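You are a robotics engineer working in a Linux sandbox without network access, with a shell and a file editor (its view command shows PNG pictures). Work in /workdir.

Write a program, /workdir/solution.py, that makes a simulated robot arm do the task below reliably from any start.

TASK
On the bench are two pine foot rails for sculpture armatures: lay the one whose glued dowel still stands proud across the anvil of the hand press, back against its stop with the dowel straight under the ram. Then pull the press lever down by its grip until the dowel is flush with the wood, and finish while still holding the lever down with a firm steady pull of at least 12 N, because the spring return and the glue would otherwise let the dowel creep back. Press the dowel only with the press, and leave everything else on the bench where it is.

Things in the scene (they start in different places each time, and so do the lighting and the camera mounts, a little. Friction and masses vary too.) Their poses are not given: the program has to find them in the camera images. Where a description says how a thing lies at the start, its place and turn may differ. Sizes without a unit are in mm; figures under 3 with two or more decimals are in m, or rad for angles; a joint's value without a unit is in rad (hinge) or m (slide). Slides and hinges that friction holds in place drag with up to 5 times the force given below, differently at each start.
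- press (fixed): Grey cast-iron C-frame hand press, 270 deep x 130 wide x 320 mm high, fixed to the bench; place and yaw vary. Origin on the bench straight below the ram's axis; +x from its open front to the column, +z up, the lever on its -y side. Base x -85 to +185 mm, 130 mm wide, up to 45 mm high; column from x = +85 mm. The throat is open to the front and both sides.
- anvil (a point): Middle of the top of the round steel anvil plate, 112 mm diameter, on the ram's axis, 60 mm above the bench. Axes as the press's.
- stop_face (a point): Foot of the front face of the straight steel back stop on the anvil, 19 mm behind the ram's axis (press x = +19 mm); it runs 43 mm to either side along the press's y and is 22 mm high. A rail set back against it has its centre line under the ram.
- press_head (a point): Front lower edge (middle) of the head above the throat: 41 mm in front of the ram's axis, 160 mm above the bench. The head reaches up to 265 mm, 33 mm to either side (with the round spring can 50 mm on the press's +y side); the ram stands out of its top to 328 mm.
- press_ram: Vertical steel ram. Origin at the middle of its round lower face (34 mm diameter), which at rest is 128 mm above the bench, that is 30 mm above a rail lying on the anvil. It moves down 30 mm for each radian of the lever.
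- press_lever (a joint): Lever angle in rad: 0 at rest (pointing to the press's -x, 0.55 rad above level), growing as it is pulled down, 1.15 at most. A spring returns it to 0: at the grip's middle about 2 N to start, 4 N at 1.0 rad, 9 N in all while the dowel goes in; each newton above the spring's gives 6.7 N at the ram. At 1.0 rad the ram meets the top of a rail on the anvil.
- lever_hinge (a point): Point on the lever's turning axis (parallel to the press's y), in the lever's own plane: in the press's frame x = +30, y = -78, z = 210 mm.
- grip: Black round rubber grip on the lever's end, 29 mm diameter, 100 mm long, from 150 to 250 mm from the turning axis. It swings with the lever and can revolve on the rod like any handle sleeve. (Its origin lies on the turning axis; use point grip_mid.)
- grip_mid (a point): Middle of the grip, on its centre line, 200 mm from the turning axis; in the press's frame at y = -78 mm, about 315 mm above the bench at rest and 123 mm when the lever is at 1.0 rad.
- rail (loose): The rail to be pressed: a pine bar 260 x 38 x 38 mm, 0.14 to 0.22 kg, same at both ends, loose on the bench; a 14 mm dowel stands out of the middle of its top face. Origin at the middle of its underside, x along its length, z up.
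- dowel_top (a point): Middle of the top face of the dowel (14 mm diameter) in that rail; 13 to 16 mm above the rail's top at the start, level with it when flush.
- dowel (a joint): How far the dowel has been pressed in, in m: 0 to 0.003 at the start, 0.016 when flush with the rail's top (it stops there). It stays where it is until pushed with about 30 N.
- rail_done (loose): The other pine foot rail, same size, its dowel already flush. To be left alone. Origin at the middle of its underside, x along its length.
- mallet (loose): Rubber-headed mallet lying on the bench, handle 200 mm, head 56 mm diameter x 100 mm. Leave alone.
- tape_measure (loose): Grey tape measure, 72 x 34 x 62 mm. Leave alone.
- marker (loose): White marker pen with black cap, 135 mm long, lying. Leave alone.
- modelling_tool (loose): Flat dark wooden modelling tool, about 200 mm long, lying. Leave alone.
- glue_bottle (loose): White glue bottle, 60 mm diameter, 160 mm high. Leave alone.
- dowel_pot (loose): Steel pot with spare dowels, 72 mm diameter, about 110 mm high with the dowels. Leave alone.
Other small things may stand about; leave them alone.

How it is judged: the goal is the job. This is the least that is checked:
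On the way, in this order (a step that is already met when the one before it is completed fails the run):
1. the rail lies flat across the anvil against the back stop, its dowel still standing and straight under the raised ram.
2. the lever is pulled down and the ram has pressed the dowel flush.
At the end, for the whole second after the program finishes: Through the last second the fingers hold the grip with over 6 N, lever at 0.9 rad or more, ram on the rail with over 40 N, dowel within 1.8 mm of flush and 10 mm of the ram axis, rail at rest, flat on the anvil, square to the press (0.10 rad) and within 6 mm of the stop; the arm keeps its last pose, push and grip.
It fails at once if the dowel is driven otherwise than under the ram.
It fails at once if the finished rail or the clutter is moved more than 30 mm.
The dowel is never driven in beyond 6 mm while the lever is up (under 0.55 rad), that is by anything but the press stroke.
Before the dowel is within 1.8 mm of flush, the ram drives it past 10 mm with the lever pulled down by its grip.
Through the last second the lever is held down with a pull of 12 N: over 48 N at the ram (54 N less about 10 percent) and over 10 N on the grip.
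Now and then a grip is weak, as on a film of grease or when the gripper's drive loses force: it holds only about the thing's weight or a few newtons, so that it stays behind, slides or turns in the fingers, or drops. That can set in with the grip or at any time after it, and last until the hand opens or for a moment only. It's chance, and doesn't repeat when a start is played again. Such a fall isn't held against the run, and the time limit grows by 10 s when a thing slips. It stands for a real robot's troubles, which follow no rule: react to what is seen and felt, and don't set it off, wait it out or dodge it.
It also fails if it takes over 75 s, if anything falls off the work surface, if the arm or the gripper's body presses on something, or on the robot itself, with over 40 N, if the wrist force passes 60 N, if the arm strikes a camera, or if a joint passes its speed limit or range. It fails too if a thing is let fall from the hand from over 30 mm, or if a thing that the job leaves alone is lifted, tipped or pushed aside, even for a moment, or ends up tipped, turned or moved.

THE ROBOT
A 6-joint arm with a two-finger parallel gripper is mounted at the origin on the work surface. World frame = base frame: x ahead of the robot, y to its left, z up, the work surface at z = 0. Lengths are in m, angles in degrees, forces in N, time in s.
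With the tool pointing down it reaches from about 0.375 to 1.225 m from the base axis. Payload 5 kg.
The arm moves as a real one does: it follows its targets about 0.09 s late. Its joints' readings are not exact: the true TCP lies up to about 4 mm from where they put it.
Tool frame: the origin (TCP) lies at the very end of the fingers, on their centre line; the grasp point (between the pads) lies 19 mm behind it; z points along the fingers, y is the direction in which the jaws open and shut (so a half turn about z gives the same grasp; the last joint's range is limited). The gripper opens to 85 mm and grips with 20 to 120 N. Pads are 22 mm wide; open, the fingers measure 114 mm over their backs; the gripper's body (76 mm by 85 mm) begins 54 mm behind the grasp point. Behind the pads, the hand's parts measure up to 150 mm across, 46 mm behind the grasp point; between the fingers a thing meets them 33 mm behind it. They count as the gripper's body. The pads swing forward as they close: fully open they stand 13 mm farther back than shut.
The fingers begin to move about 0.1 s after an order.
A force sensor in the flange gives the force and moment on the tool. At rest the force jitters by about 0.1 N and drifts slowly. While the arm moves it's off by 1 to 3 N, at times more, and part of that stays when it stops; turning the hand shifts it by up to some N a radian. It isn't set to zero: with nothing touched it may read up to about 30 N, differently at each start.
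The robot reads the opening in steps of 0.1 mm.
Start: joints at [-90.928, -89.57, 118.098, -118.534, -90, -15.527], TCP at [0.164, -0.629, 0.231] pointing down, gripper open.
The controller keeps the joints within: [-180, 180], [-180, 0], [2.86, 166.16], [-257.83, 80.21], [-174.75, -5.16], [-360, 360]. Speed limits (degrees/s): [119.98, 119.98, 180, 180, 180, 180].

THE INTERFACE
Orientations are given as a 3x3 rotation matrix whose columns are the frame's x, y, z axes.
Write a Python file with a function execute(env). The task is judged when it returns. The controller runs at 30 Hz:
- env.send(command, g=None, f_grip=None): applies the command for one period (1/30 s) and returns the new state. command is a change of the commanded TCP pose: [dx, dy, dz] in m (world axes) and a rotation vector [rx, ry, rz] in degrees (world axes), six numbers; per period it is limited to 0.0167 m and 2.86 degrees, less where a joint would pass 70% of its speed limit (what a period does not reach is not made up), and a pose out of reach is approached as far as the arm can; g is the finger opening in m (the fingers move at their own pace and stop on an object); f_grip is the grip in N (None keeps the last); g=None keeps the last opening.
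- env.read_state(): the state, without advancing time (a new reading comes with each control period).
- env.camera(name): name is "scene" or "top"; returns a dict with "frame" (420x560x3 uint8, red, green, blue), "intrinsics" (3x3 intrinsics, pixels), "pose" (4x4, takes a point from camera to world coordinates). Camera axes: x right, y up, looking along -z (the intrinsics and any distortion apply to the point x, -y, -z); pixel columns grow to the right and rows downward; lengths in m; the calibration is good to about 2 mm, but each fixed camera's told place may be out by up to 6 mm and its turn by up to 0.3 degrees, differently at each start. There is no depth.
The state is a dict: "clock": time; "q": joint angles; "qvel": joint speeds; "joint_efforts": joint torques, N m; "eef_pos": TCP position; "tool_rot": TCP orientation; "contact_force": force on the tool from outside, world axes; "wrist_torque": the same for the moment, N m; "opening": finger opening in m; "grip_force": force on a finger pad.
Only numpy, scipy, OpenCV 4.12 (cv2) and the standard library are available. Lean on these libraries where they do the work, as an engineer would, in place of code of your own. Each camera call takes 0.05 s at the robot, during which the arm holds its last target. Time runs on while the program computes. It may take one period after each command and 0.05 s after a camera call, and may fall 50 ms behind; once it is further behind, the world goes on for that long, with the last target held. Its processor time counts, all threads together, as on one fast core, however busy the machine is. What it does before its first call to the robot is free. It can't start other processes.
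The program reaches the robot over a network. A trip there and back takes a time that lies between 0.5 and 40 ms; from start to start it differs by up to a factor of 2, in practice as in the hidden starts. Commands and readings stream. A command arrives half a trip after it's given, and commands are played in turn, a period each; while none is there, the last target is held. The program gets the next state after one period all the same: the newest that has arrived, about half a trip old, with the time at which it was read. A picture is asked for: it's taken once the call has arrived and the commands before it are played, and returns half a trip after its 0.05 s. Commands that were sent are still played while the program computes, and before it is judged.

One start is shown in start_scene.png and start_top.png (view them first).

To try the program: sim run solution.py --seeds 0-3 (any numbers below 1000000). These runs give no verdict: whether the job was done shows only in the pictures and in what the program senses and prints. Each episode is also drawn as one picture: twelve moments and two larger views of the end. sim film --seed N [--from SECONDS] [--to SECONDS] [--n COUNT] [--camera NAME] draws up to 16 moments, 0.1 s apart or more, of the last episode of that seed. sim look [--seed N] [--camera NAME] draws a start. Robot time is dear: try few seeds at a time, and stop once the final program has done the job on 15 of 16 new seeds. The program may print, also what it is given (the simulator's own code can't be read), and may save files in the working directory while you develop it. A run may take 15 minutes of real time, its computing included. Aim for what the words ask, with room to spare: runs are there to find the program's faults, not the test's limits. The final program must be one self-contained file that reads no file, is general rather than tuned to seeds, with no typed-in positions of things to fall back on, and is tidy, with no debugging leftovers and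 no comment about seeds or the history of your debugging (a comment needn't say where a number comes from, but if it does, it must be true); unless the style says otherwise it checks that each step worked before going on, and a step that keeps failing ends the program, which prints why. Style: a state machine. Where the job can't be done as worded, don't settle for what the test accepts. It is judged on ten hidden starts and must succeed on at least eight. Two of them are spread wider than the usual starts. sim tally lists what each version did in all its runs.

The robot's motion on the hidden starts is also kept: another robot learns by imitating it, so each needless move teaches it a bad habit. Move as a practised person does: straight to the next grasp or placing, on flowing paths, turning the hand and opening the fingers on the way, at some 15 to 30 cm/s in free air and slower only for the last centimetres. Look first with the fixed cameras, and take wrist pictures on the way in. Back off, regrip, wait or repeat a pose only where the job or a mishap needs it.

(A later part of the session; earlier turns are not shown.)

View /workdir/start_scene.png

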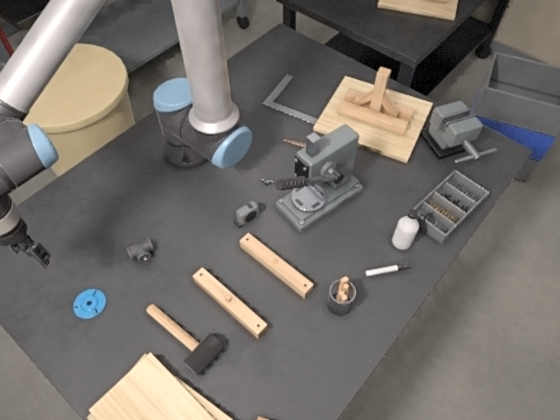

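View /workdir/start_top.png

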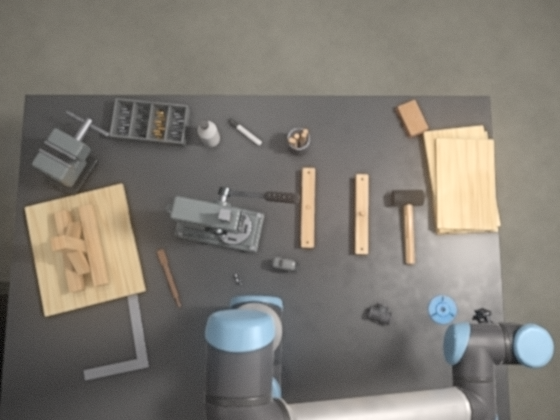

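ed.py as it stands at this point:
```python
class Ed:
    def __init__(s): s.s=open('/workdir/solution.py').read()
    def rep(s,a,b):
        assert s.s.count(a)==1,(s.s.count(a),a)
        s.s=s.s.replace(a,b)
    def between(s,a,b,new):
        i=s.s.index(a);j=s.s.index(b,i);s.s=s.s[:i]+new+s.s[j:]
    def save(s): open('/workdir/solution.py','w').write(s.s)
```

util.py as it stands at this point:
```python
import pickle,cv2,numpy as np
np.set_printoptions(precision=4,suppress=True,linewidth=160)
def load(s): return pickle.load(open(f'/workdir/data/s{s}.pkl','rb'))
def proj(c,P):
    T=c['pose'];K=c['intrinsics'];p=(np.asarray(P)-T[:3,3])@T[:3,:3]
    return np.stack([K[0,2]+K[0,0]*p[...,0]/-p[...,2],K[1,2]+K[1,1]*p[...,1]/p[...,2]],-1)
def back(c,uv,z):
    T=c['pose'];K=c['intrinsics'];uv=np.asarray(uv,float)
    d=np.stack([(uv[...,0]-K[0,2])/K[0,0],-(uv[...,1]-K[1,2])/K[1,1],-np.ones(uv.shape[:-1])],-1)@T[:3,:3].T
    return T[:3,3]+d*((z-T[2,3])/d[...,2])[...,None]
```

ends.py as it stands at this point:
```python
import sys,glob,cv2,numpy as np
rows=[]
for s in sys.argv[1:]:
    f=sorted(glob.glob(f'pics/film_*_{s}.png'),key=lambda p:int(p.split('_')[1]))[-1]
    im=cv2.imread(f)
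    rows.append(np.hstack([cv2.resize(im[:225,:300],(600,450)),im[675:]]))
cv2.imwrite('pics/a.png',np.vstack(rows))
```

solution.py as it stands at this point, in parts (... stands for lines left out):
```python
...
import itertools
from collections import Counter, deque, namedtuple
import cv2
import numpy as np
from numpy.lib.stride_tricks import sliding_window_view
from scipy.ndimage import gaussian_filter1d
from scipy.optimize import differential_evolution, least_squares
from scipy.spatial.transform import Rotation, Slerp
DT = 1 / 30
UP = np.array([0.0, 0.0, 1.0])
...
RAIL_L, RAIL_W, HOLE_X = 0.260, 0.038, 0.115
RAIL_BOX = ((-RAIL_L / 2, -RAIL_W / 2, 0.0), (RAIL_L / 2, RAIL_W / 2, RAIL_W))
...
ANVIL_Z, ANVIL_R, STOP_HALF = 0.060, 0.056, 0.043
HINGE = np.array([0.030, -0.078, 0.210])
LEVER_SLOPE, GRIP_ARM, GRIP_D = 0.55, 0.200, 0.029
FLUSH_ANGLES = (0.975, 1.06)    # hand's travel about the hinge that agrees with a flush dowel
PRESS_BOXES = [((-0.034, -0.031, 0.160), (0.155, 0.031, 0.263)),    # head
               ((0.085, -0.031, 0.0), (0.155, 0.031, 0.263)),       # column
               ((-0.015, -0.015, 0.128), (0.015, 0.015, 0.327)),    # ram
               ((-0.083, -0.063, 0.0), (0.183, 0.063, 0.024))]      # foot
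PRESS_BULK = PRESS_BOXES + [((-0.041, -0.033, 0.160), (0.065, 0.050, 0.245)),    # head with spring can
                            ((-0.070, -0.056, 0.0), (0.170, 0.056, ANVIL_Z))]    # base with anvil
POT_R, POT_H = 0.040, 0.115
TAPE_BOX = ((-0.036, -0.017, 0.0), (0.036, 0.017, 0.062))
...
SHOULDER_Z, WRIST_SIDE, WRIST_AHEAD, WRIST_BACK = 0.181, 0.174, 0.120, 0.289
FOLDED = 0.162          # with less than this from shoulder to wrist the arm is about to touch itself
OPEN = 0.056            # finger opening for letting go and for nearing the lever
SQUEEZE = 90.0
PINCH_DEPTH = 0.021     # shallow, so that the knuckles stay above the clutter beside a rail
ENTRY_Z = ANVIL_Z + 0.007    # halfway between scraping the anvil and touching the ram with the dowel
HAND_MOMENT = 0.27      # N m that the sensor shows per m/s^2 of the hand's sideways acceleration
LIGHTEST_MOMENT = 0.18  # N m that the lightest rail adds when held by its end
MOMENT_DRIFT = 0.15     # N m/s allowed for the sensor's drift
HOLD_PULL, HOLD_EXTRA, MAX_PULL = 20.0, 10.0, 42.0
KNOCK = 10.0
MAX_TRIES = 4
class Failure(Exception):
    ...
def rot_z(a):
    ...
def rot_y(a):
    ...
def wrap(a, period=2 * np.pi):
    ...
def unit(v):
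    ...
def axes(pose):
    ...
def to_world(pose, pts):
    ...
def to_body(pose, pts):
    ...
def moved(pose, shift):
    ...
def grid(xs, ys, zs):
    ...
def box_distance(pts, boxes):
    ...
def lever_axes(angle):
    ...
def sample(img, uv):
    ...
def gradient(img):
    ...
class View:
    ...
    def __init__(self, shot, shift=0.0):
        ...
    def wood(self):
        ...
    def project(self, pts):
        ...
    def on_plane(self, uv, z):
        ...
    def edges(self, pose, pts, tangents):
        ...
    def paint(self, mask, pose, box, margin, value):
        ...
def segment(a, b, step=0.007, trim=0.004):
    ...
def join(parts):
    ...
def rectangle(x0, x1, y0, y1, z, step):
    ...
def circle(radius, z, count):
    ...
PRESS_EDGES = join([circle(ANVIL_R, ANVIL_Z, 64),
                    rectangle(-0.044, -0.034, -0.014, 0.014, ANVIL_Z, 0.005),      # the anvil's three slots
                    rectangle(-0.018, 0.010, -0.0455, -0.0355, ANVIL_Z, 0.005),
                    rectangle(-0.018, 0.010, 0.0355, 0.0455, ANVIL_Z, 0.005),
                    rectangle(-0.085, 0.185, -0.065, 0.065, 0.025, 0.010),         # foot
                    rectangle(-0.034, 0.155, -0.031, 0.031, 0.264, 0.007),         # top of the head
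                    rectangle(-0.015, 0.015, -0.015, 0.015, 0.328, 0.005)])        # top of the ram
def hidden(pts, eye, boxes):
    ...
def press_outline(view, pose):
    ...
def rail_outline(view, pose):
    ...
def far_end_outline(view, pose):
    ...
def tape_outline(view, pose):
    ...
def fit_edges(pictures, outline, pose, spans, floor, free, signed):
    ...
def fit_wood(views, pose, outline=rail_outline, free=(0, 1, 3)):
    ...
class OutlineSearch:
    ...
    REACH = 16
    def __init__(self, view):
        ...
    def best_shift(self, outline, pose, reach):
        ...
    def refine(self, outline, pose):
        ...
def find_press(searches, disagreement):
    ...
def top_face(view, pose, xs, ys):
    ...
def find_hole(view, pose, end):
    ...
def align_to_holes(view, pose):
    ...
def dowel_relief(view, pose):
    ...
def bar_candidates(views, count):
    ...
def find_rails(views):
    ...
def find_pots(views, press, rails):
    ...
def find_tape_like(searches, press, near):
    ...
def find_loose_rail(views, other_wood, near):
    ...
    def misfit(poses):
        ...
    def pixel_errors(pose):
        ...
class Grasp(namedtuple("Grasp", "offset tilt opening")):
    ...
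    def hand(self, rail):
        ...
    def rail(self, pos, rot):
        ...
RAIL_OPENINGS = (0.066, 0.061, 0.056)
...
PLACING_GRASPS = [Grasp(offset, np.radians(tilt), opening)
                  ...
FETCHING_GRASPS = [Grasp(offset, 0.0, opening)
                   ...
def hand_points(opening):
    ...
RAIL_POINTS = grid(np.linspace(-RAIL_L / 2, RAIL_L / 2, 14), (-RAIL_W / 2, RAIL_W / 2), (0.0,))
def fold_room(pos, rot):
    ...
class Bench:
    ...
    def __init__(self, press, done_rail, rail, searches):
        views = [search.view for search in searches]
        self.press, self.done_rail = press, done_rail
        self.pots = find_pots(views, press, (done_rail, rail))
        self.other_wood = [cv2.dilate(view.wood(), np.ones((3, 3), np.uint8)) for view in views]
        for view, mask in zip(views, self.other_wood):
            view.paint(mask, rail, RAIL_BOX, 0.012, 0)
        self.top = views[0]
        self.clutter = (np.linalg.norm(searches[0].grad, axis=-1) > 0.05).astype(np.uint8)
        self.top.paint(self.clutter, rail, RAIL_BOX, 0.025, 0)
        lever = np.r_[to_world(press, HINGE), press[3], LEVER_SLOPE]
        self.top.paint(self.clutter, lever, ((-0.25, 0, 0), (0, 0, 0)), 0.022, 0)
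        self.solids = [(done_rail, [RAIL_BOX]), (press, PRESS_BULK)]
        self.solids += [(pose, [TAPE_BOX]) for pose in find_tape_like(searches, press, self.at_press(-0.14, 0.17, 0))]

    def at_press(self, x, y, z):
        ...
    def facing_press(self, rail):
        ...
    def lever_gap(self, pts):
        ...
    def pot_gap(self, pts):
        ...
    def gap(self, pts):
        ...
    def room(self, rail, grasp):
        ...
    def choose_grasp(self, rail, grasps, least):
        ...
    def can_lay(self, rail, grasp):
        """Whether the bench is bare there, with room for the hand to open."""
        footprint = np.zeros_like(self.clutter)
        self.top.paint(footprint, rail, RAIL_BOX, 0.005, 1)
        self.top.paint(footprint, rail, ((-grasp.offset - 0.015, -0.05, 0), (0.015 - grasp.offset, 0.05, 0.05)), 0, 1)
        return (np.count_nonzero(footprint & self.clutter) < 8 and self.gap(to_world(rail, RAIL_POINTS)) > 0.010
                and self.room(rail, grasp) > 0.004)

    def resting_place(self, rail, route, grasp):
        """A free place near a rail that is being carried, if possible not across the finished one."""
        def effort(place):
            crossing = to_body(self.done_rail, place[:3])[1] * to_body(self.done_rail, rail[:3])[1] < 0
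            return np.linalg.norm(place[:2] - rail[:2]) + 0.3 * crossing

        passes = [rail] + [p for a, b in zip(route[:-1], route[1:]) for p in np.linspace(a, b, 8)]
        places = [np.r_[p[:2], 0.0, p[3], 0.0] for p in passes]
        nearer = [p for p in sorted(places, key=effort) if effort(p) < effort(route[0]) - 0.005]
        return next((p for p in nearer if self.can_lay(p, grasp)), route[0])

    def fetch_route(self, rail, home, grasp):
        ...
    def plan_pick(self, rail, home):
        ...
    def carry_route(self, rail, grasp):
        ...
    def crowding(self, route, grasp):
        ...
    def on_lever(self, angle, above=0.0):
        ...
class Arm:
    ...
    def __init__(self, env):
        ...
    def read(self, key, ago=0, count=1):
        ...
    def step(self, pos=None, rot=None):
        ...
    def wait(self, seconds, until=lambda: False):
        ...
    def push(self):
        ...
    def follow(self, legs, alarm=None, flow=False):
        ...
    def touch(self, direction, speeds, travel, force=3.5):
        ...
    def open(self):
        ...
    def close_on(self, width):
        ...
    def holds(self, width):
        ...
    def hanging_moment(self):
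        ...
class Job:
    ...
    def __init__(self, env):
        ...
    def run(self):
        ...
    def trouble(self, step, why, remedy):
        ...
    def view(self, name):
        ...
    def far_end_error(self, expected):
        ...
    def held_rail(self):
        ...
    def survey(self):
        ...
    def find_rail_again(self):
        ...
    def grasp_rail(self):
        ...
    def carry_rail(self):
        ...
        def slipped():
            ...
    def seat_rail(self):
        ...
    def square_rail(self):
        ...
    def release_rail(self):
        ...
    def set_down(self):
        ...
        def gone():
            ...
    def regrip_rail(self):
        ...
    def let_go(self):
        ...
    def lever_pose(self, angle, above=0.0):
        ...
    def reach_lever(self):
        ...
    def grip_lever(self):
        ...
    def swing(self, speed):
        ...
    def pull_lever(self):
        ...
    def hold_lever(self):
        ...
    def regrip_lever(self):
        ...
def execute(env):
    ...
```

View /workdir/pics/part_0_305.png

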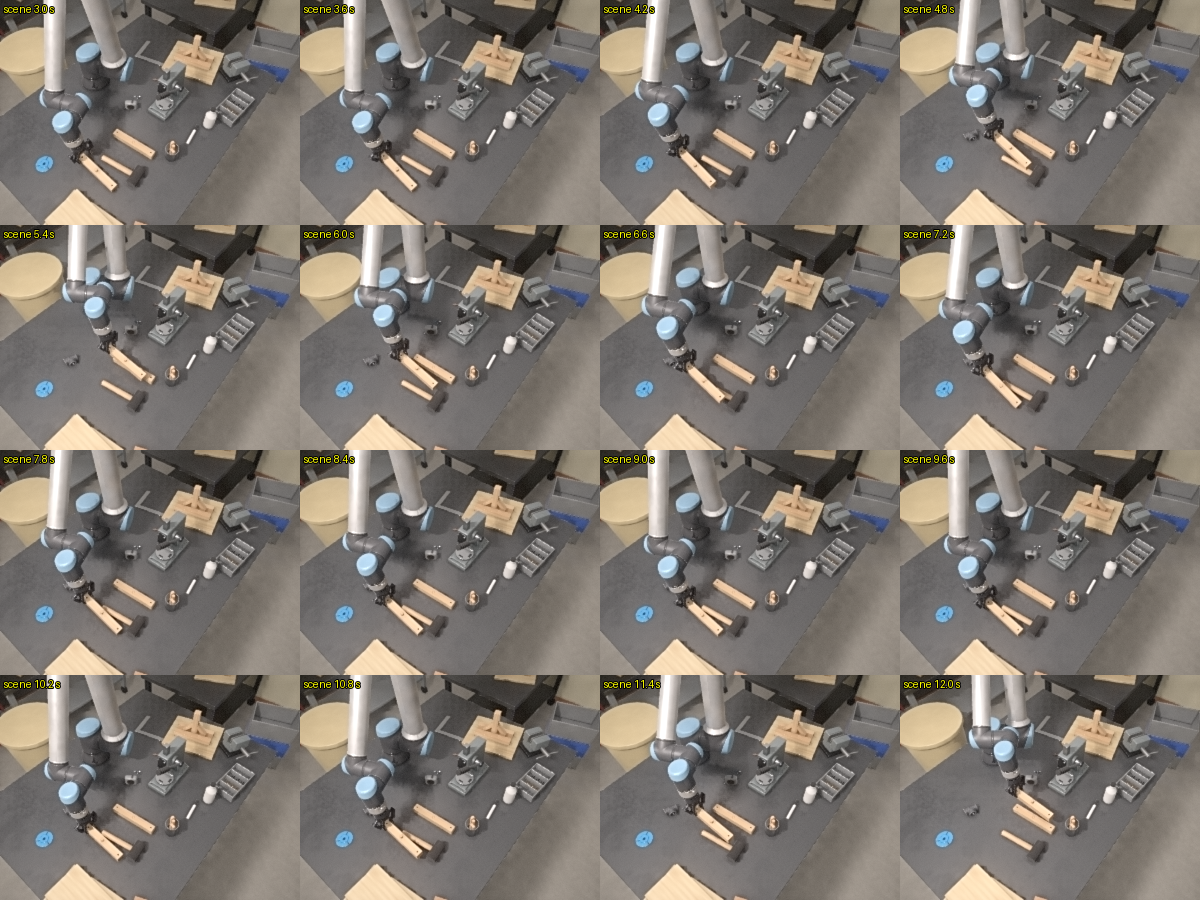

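```bash
cd /workdir && sim film --seed 305 --from 7.4 --to 10.4 --n 4 --camera top; sim film --seed 305 --from 7.4 --to 10.4 --n 4 --camera scene; ls -t pics | head -3; python3 -c "
import cv2,glob
for f in sorted(glob.glob('pics/part_*_305.png')): print(f,cv2.imread(f).shape)"
```

```text
picture: /workdir/pics/part_1_305.png
picture: /workdir/pics/part_2_305.png
part_2_305.png
part_1_305.png
part_0_305.png
pics/part_0_305.png (900, 1200, 3)
pics/part_1_305.png (900, 1200, 3)
pics/part_2_305.png (900, 1200, 3)
```

View /workdir/pics/part_1_305.png

View /workdir/pics/part_2_305.png

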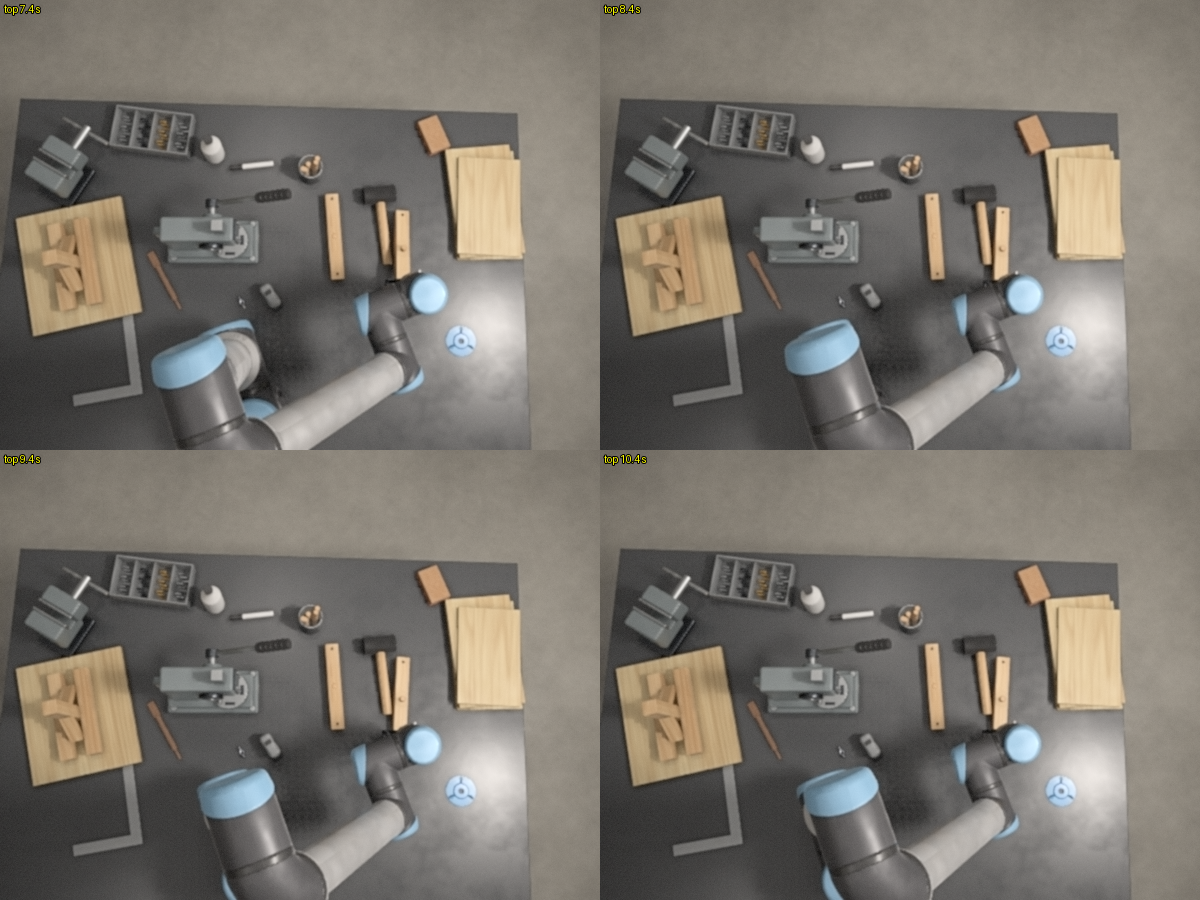

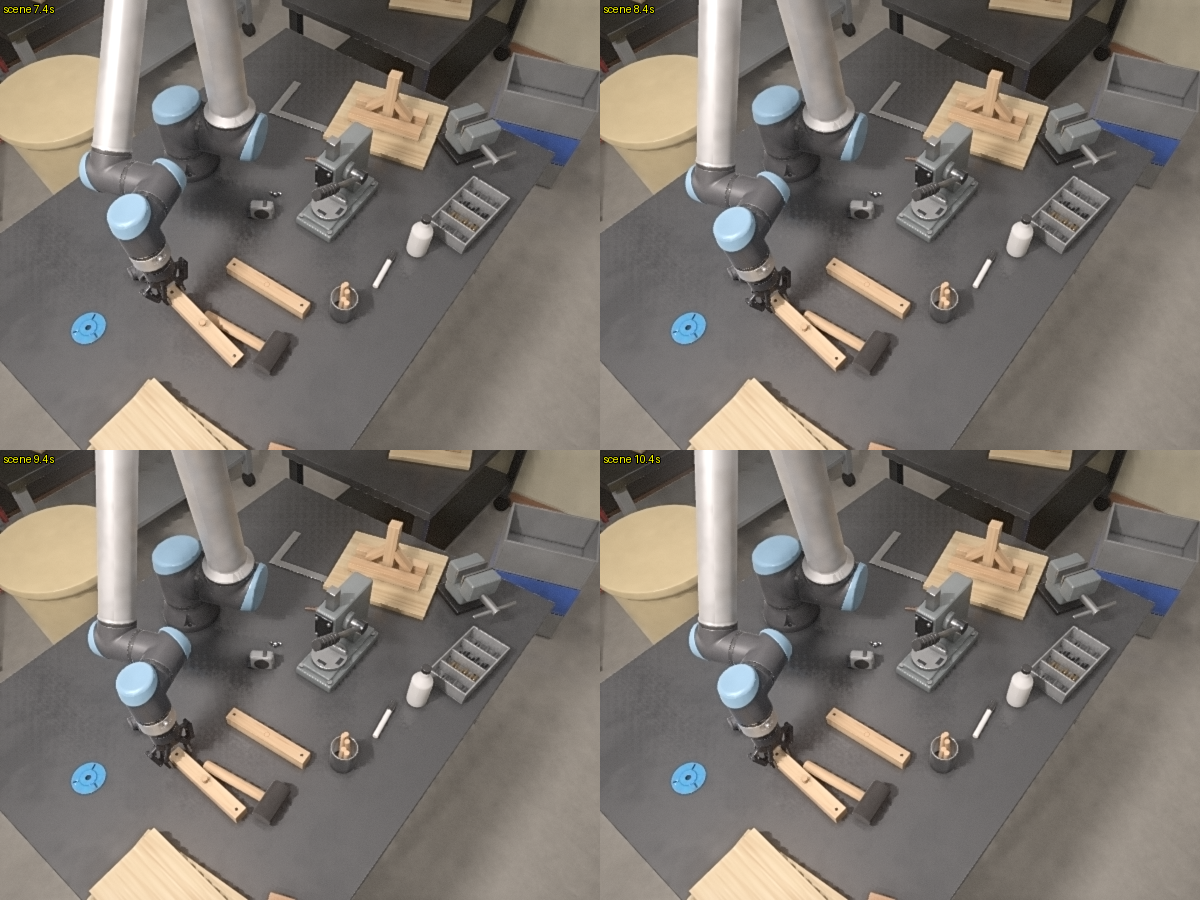

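```bash
cd /workdir && cp solution.py v17.py && python3 - <<'E'
from ed import Ed
e=Ed()
e.rep('''        self.top.paint(self.clutter, rail, RAIL_BOX, 0.025, 0)
''','''        self.top.paint(self.clutter, rail, RAIL_BOX, 0.025, 0)    # the rail itself and its shadow
        self.clutter |= self.other_wood[0]
''')
e.rep('''        self.top.paint(footprint, rail, RAIL_BOX, 0.005, 1)
''','''        self.top.paint(footprint, rail, RAIL_BOX, 0.012, 1)
''')
e.rep('''        """A free place near a rail that is being carried, if possible not across the finished one."""
''','''        """A free place near a rail that is being carried, if possible not across the finished one.
        The place it was lifted from is the surest, and is taken unless another is clearly nearer."""
''')
e.rep("effort(route[0]) - 0.005]","effort(route[0]) - 0.07]")
e.save()
E
cat t7.py
```

```text
from util import *
import solution as S,sys,time
exec(open('t4.py').read().split('for s in')[0].split('cv2.setNumThreads(1)')[1])
cv2.setNumThreads(1);T=[];ts=[]
for s in list(range(16))+list(range(100,200)):
    j=S.Job(Env(load(s)));t=time.process_time();j.survey();b=j.bench;g,r=b.plan_pick(j.rail,j.home);ts.append(time.process_time()-t)
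    if g!=S.PLACING_GRASPS[0]: print(s,np.round(g,3),round(b.room(j.rail,g)*1e3,1),g in S.PLACING_GRASPS)
    f=b.top.rgb[...,::-1].clip(0,255).astype(np.uint8).copy()
    for p,_ in b.solids[2:]:
        for u in b.top.edges(p,*S.tape_outline(b.top,p))[0]: f[int(u[1]+.5),int(u[0]+.5)]=(0,0,255)
    im=f[190:340,225:375].copy();cv2.putText(im,'%d'%s,(2,12),0,.45,(0,255,0));T.append(im)
    if s==7:
        r=np.array([0.4485,-0.1082,0,-0.1447,0]);print('drop',b.room(r,S.Grasp(.1,.14,.058)),b.plan_pick(r,j.home))
T+=[0*im]*4;print(np.mean(ts),max(ts))
cv2.imwrite('pics/a.png',np.vstack([np.hstack(T[i:i+12]) for i in range(0,120,12)]))
```

```bash
cd /workdir && cat > t8.py <<'E'
from util import *
import solution as S,v17 as O,sys,time
exec(open('t4.py').read().split('for s in')[0].split('cv2.setNumThreads(1)')[1])
cv2.setNumThreads(1);T=[];ts=[];home=n=0
for s in list(range(16))+list(range(100,200)):
    j=S.Job(Env(load(s)));j.survey();b=j.bench;g,r=b.plan_pick(j.rail,j.home)
    if g not in S.PLACING_GRASPS or b.room(j.rail,g)<0.006: print(s,np.round(g,3),round(b.room(j.rail,g)*1e3,1),g in S.PLACING_GRASPS,np.round(r[-1][0]-j.home,3));continue
    route=[j.rail]+[p for p,_ in r];f=b.top.rgb[...,::-1].clip(0,255).astype(np.uint8).copy()
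    for k in (0.25,0.5,0.75):
        at=r[0][0]*(1-k)+r[-3][0]*k;t=time.process_time();p=b.resting_place(at,route,g);ts.append(time.process_time()-t)
        n+=1;home+=p is route[0]
        for u in b.top.edges(p,*S.rail_outline(b.top,p))[0]: f[int(u[1]+.5),int(u[0]+.5)]=(0,0,255)
    im=f[130:330,220:460].copy();cv2.putText(im,'%d'%s,(2,12),0,.45,(0,255,0));T.append(im)
print(home,n,np.mean(ts),max(ts))
cv2.imwrite('pics/a.png',np.vstack([np.hstack(T[i:i+7]) for i in range(0,42,7)]))
E
python3 t8.py
```

View /workdir/pics/a.png

```text
109 [0.    0.    0.066] 14.0 False [0.025 0.002 0.004 0.    0.   ]
119 [0.    0.    0.066] 14.0 False [ 0.023 -0.009  0.004  0.     0.   ]
198 [0.    0.    0.066] 14.0 False [ 0.006 -0.029  0.004  0.     0.   ]
205 339 0.0036410952949852042 0.007541525999997134
```

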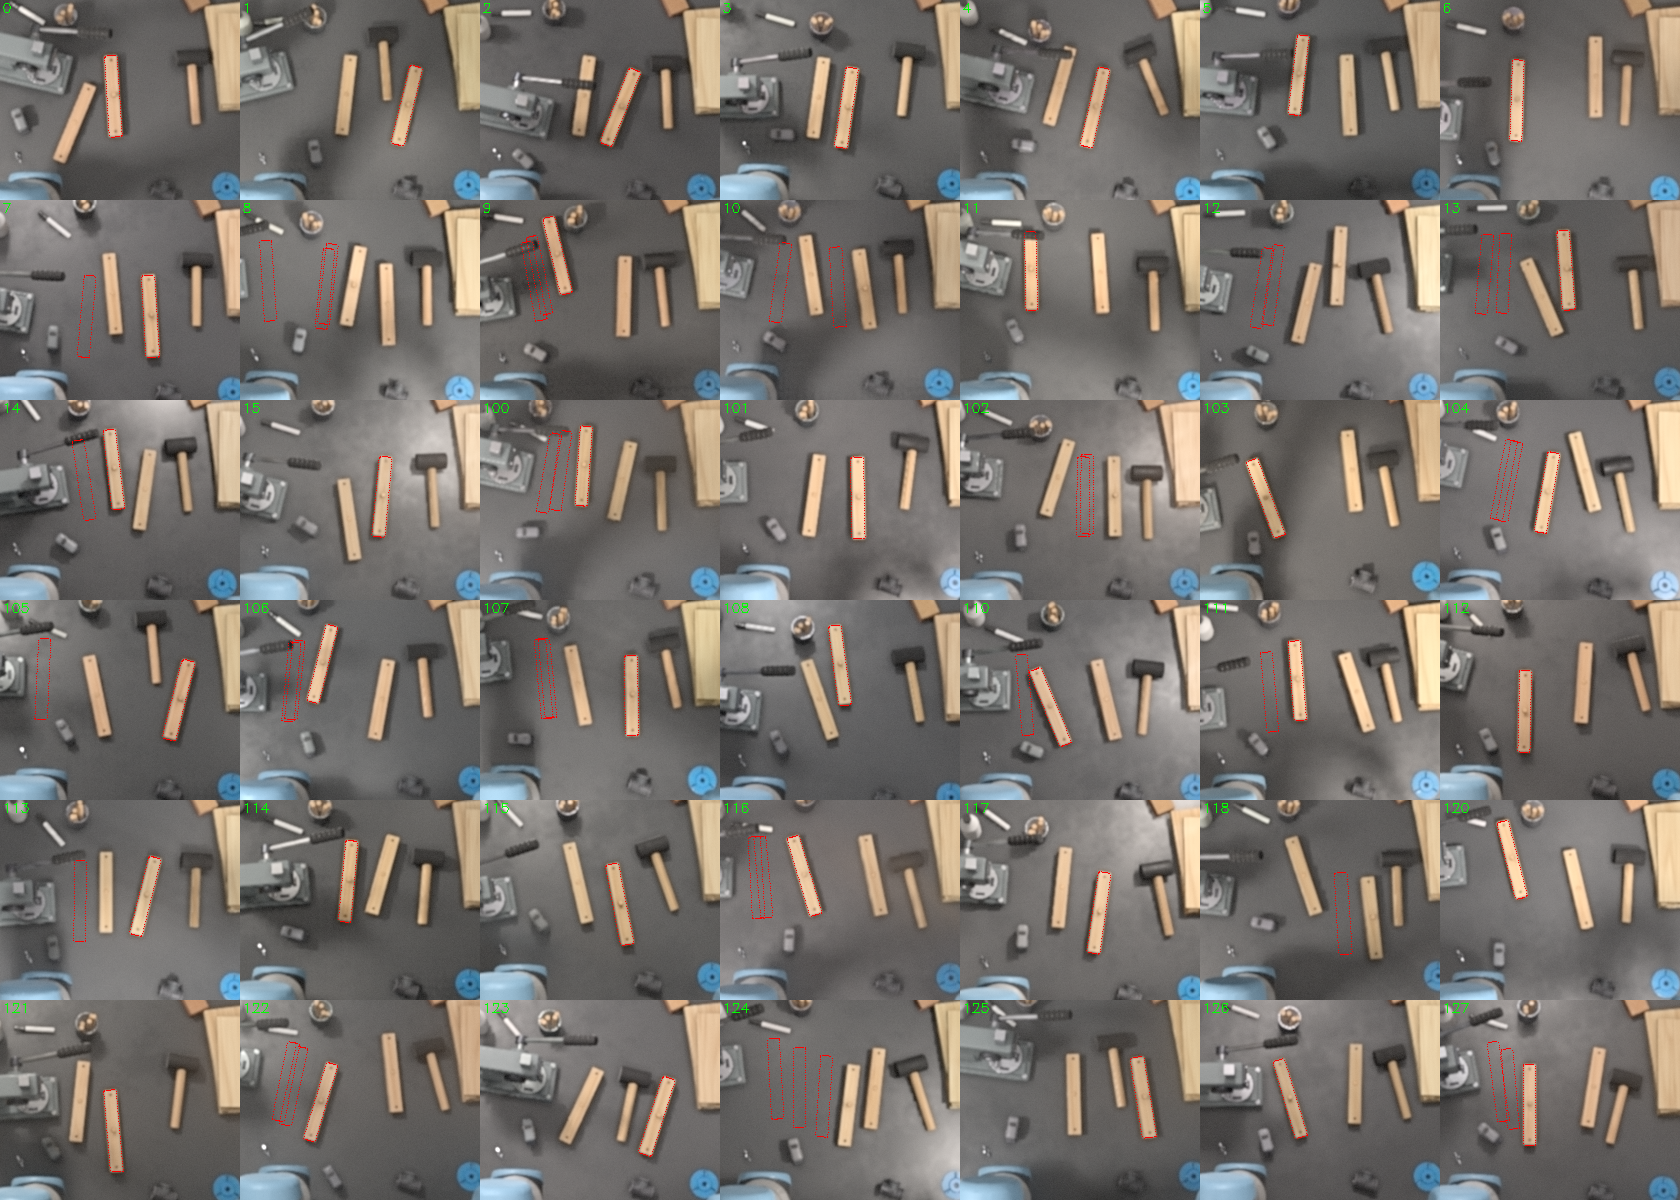

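```bash
cd /workdir && python3 - <<'E'
from ed import Ed
e=Ed()
e.rep('''        places = [np.r_[p[:2], 0.0, p[3], 0.0] for p in passes]
''','''        places = [np.r_[to_world(p, (slide, 0, 0))[:2], 0.0, p[3], 0.0] for p in passes for slide in (0, 0.04, -0.04)]
''')
e.save()
E
awk 'length>120' solution.py; python3 t8.py
```

View /workdir/pics/a.png

```text
109 [0.    0.    0.066] 14.0 False [0.025 0.002 0.004 0.    0.   ]
119 [0.    0.    0.066] 14.0 False [ 0.023 -0.009  0.004  0.     0.   ]
198 [0.    0.    0.066] 14.0 False [ 0.006 -0.029  0.004  0.     0.   ]
187 339 0.010487710628318396 0.016544300999999706
```

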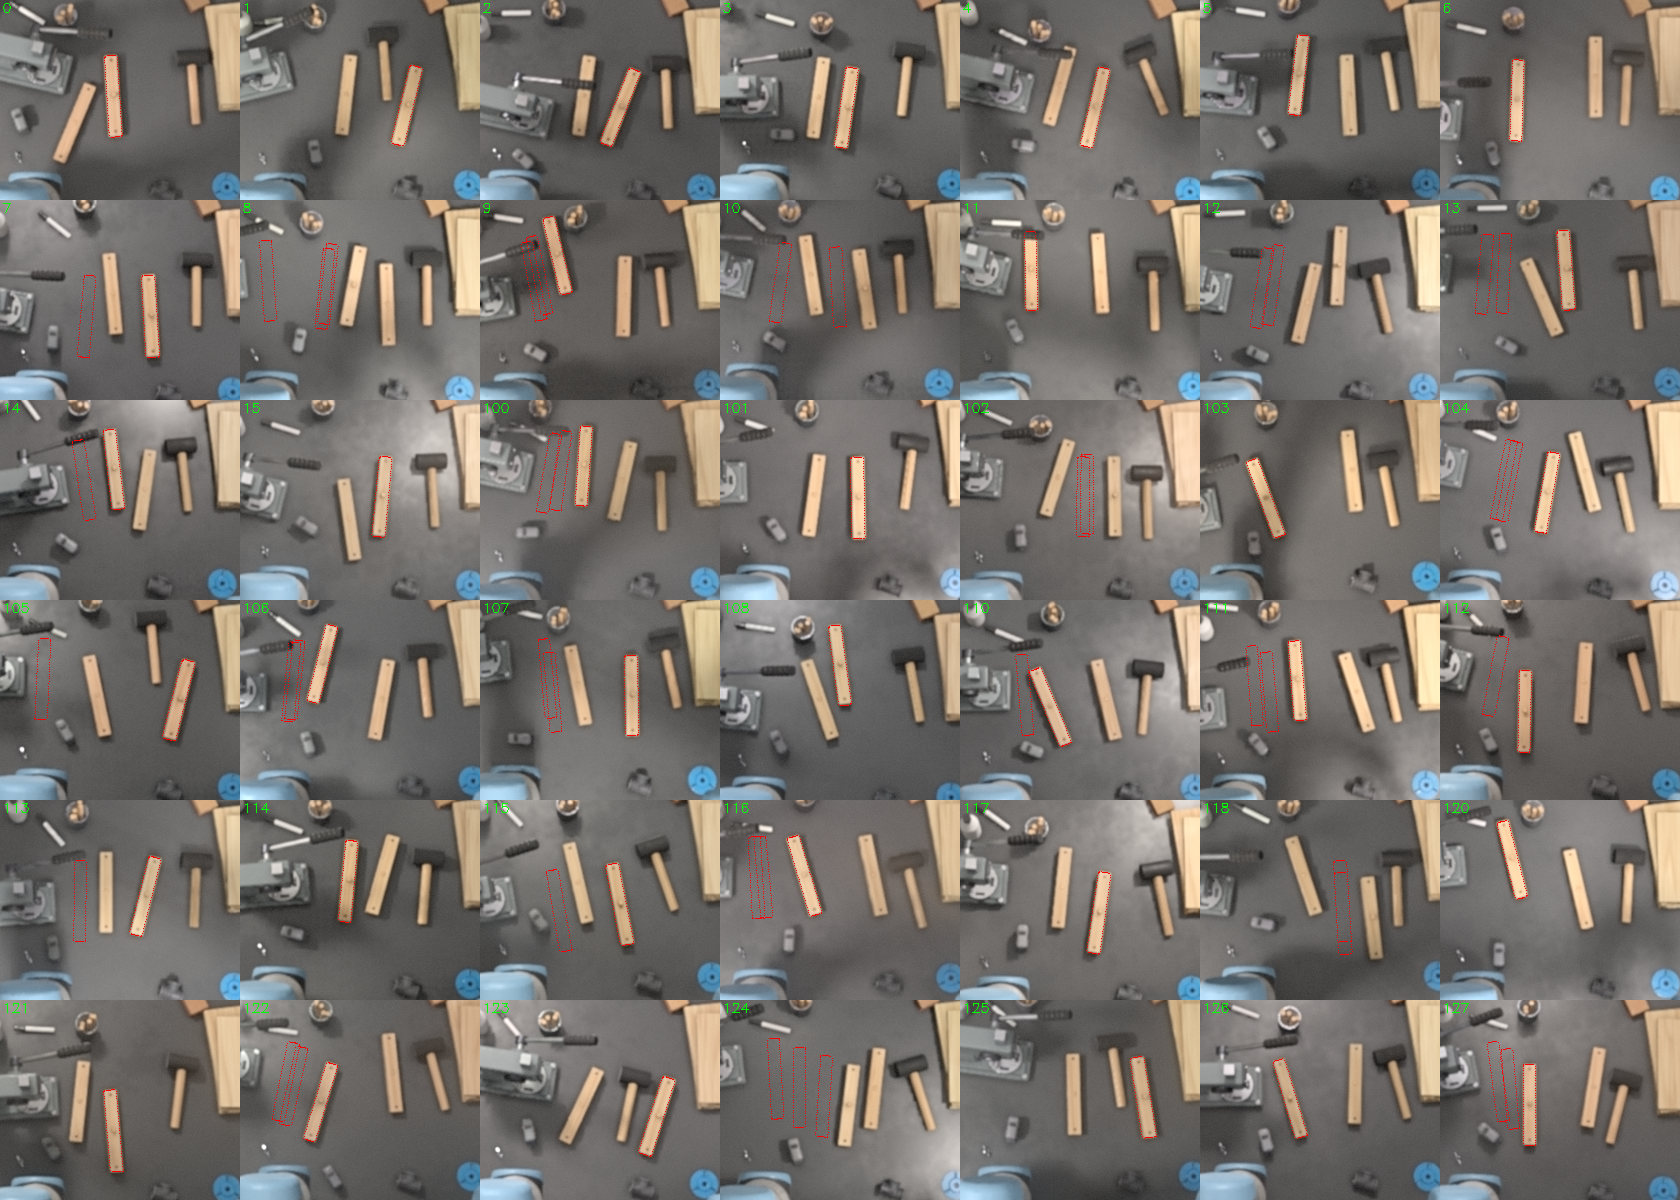

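```bash
cd /workdir && sim run solution.py --seeds 400-403 | grep -v drawn; python3 ends.py 400 401 402 403; sim tally | tail -1
```

View /workdir/pics/a.png

```text
seed 400: ran (18.12 s, 0.41 s of it while the program computed)
  peaks (forces smoothed over 0.04 s; joint_speed as a share of its limit): {'wrist_N': 22.11, 'joint_speed': 0.44}
  printed:
    Dowel flush: lever held at 1.01 rad with 19 N
seed 401: ran (17.3 s, 0.42 s of it while the program computed)
  peaks (forces smoothed over 0.04 s; joint_speed as a share of its limit): {'wrist_N': 20.04, 'joint_speed': 0.47}
  printed:
    Dowel flush: lever held at 1.01 rad with 19 N
seed 402: ran (17.33 s, 0.42 s of it while the program computed)
  peaks (forces smoothed over 0.04 s; joint_speed as a share of its limit): {'wrist_N': 22.66, 'joint_speed': 0.48}
  printed:
    Dowel flush: lever held at 1.01 rad with 19 N
seed 403: ran (17.75 s, 0.41 s of it while the program computed)
  peaks (forces smoothed over 0.04 s; joint_speed as a share of its limit): {'wrist_N': 20.47, 'joint_speed': 0.46}
  printed:
    Dowel flush: lever held at 1.01 rad with 20 N
4 run
version 18, solution.py as it stands: 4 runs, on seeds 400-403; peak wrist force 23 N, highest fall 0 mm, largest shift of a thing to be left alone 0 mm
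```

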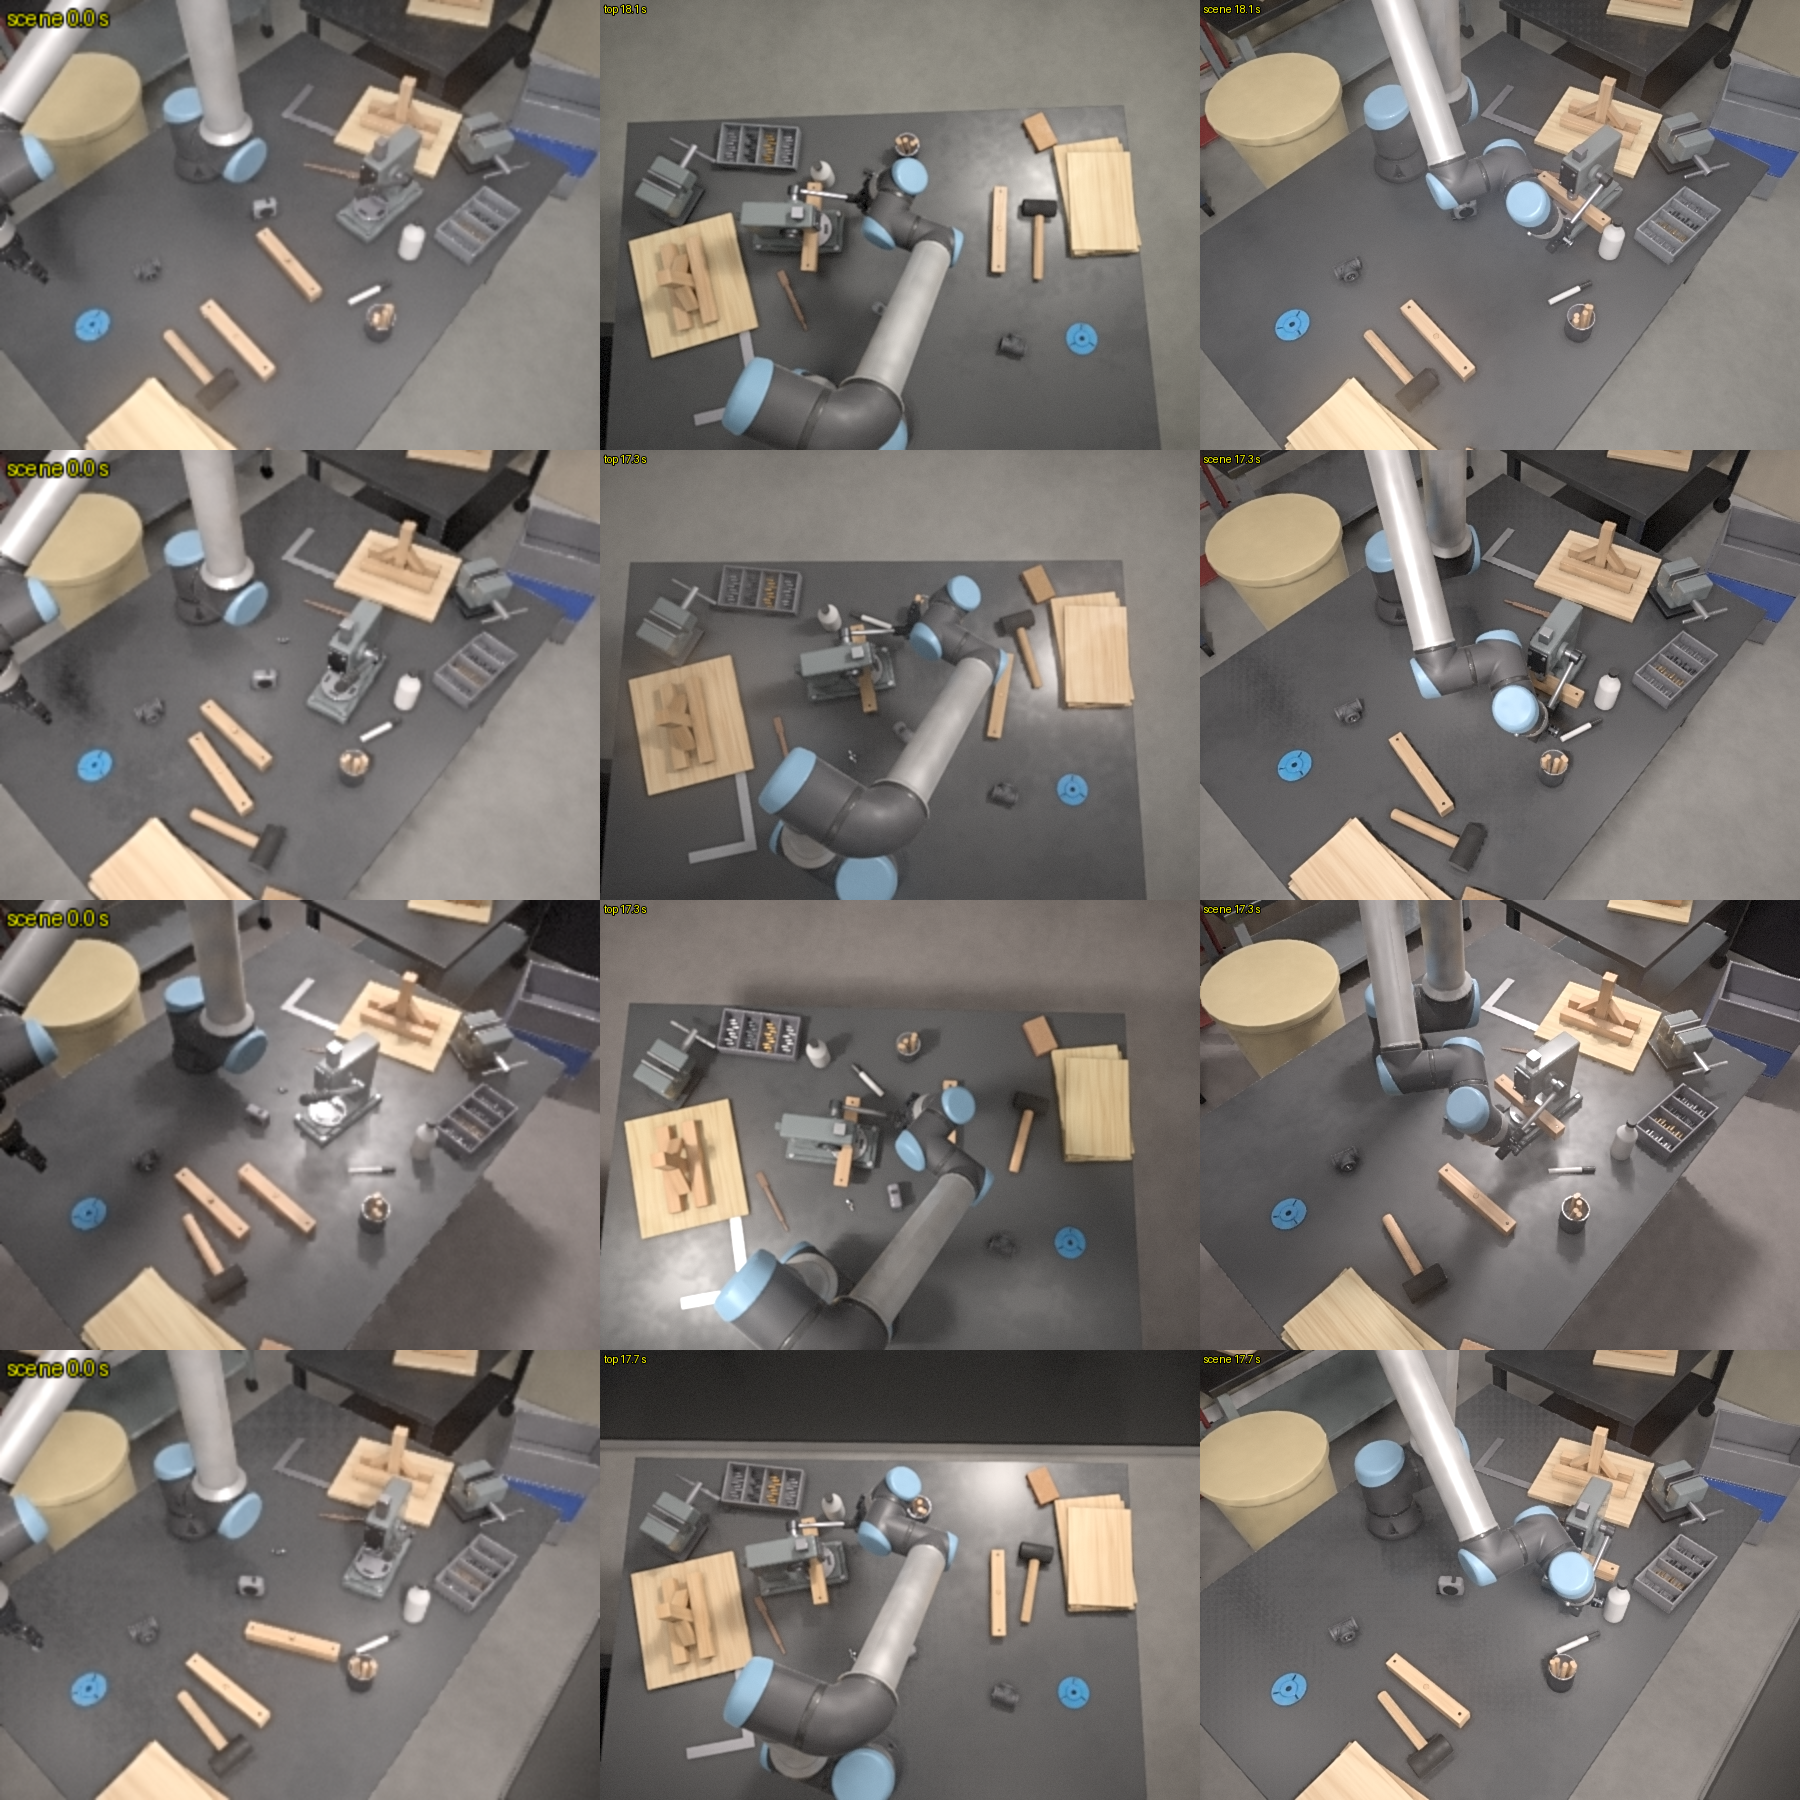

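```bash
cd /workdir && cat > t9.py <<'E'
from util import *
import solution as S,sys,time
exec(open('t4.py').read().split('for s in')[0].split('cv2.setNumThreads(1)')[1])
cv2.setNumThreads(1);R=[];T=[]
for s in list(range(16))+list(range(100,200)):
    e=Env(load(s));j=S.Job(e);j.survey();b=j.bench;g,r=b.plan_pick(j.rail,j.home)
    vs=[j.view(n) for n in ('top','scene')]
    x,y=np.meshgrid(np.arange(.62,.9,.004),np.arange(.1,.45,.004),indexing='ij')
    sc=0
    for v in vs:
        w=np.log(v.rgb.min(-1)+10);w=cv2.morphologyEx(w,cv2.MORPH_TOPHAT,np.ones((41,41),np.uint8));w=cv2.morphologyEx(w,cv2.MORPH_OPEN,np.ones((9,9),np.uint8))
        w=cv2.GaussianBlur(w,(0,0),3)
        sc=sc+np.sqrt(np.mean([S.sample(w,v.project(np.stack([x,y,0*x+z],-1))) for z in (.03,.06,.09)],0))
    far=np.linalg.norm(S.to_body(b.press,np.stack([x,y,0*x],-1))[...,:2],axis=-1)>0.1
    a=np.unravel_index((sc*far).argmax(),x.shape);p=np.array([x[a],y[a],0])
    route=[j.rail]+[q for q,_ in r]+[b.at_press(0,0,.06)]
    pts=np.vstack([S.to_world(q,S.RAIL_POINTS) for u,v in zip(route[:-1],route[1:]) for q in np.linspace(u,v,15)])
    hp=np.vstack([pos+rot.apply(S.hand_points(.03)) for pos,rot in (b.on_lever(t) for t in np.linspace(.5,1.02,6))]);hp=hp[hp[:,2]<.17]
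    R.append((np.linalg.norm((pts-p)[:,:2],axis=1).min()-.03,np.linalg.norm((hp-p)[:,:2],axis=1).min()-.03,s,*p[:2],*S.to_body(b.press,p)[:2],*b.press[[0,1,3]]))
    f=b.top.rgb[...,::-1].clip(0,255).astype(np.uint8).copy()
    for u in b.top.project(S.circle(.03,.06,30)[0]+p): f[int(u[1]+.5),int(u[0]+.5)]=(0,0,255)
    for u in b.top.project(pts[13*2::28]): f[int(u[1]+.5),int(u[0]+.5)]=(0,255,0)
    im=cv2.resize(f[100:240,150:310],None,fx=2,fy=2);cv2.putText(im,'%d %.0f'%(s,R[-1][0]*1e3),(2,14),0,.55,(0,255,0));T.append(im)
R=np.array(R);np.set_printoptions(suppress=True,precision=3,linewidth=150)
o=R[:,0].argsort();print(R[o][:12]);print(R[R[:,1].argsort()][:5]);print(R.min(0),R.max(0),R.std(0))
cv2.imwrite('pics/a.png',np.vstack([np.hstack([T[k] for k in o[i:i+4]]) for i in range(0,12,4)]))
E
python3 t9.py
```

View /workdir/pics/a.png

```text
[[ -0.014   0.103 191.      0.728   0.116  -0.005  -0.146   0.582   0.129   1.517]
 [ -0.014   0.122 169.      0.752   0.168   0.014  -0.146   0.608   0.138   1.681]
 [ -0.012   0.127 120.      0.756   0.16    0.019  -0.148   0.61    0.13    1.647]
 [ -0.01    0.124 163.      0.748   0.176   0.015  -0.15    0.602   0.139   1.717]
 [ -0.009   0.085 199.      0.74    0.148  -0.026  -0.151   0.596   0.202   1.38 ]
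 [ -0.004   0.118 188.      0.756   0.18    0.008  -0.156   0.601   0.164   1.627]
 [  0.003   0.133 198.      0.748   0.172   0.021  -0.163   0.586   0.146   1.602]
 [  0.004   0.082 184.      0.744   0.184  -0.036  -0.164   0.577   0.203   1.674]
 [  0.007   0.094 124.      0.776   0.16   -0.023  -0.167   0.608   0.163   1.692]
 [  0.015   0.125 128.      0.792   0.14    0.008  -0.175   0.617   0.141   1.52 ]
 [  0.017   0.151   1.      0.748   0.132   0.035  -0.174   0.587   0.058   1.798]
 [  0.022   0.173 107.      0.672   0.188   0.071  -0.071   0.609   0.109   1.689]]
[[  0.038   0.069 189.      0.8     0.116  -0.082  -0.198   0.591   0.165   1.734]
 [  0.004   0.082 184.      0.744   0.184  -0.036  -0.164   0.577   0.203   1.674]
 [ -0.009   0.085 199.      0.74    0.148  -0.026  -0.151   0.596   0.202   1.38 ]
 [  0.042   0.092 129.      0.76    0.12   -0.054  -0.202   0.552   0.134   1.767]
 [  0.007   0.094 124.      0.776   0.16   -0.023  -0.167   0.608   0.163   1.692]]
[-0.014  0.069  0.     0.62   0.1   -0.082 -0.361  0.425 -0.062  1.32 ] [  0.444   0.595 199.      0.84    0.448   0.492   0.075   0.626   0.203   1.811] [ 0.115  0.13  55.847  0.067  0.119  0.14   0.089  0.054  0.062  0.142]
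```

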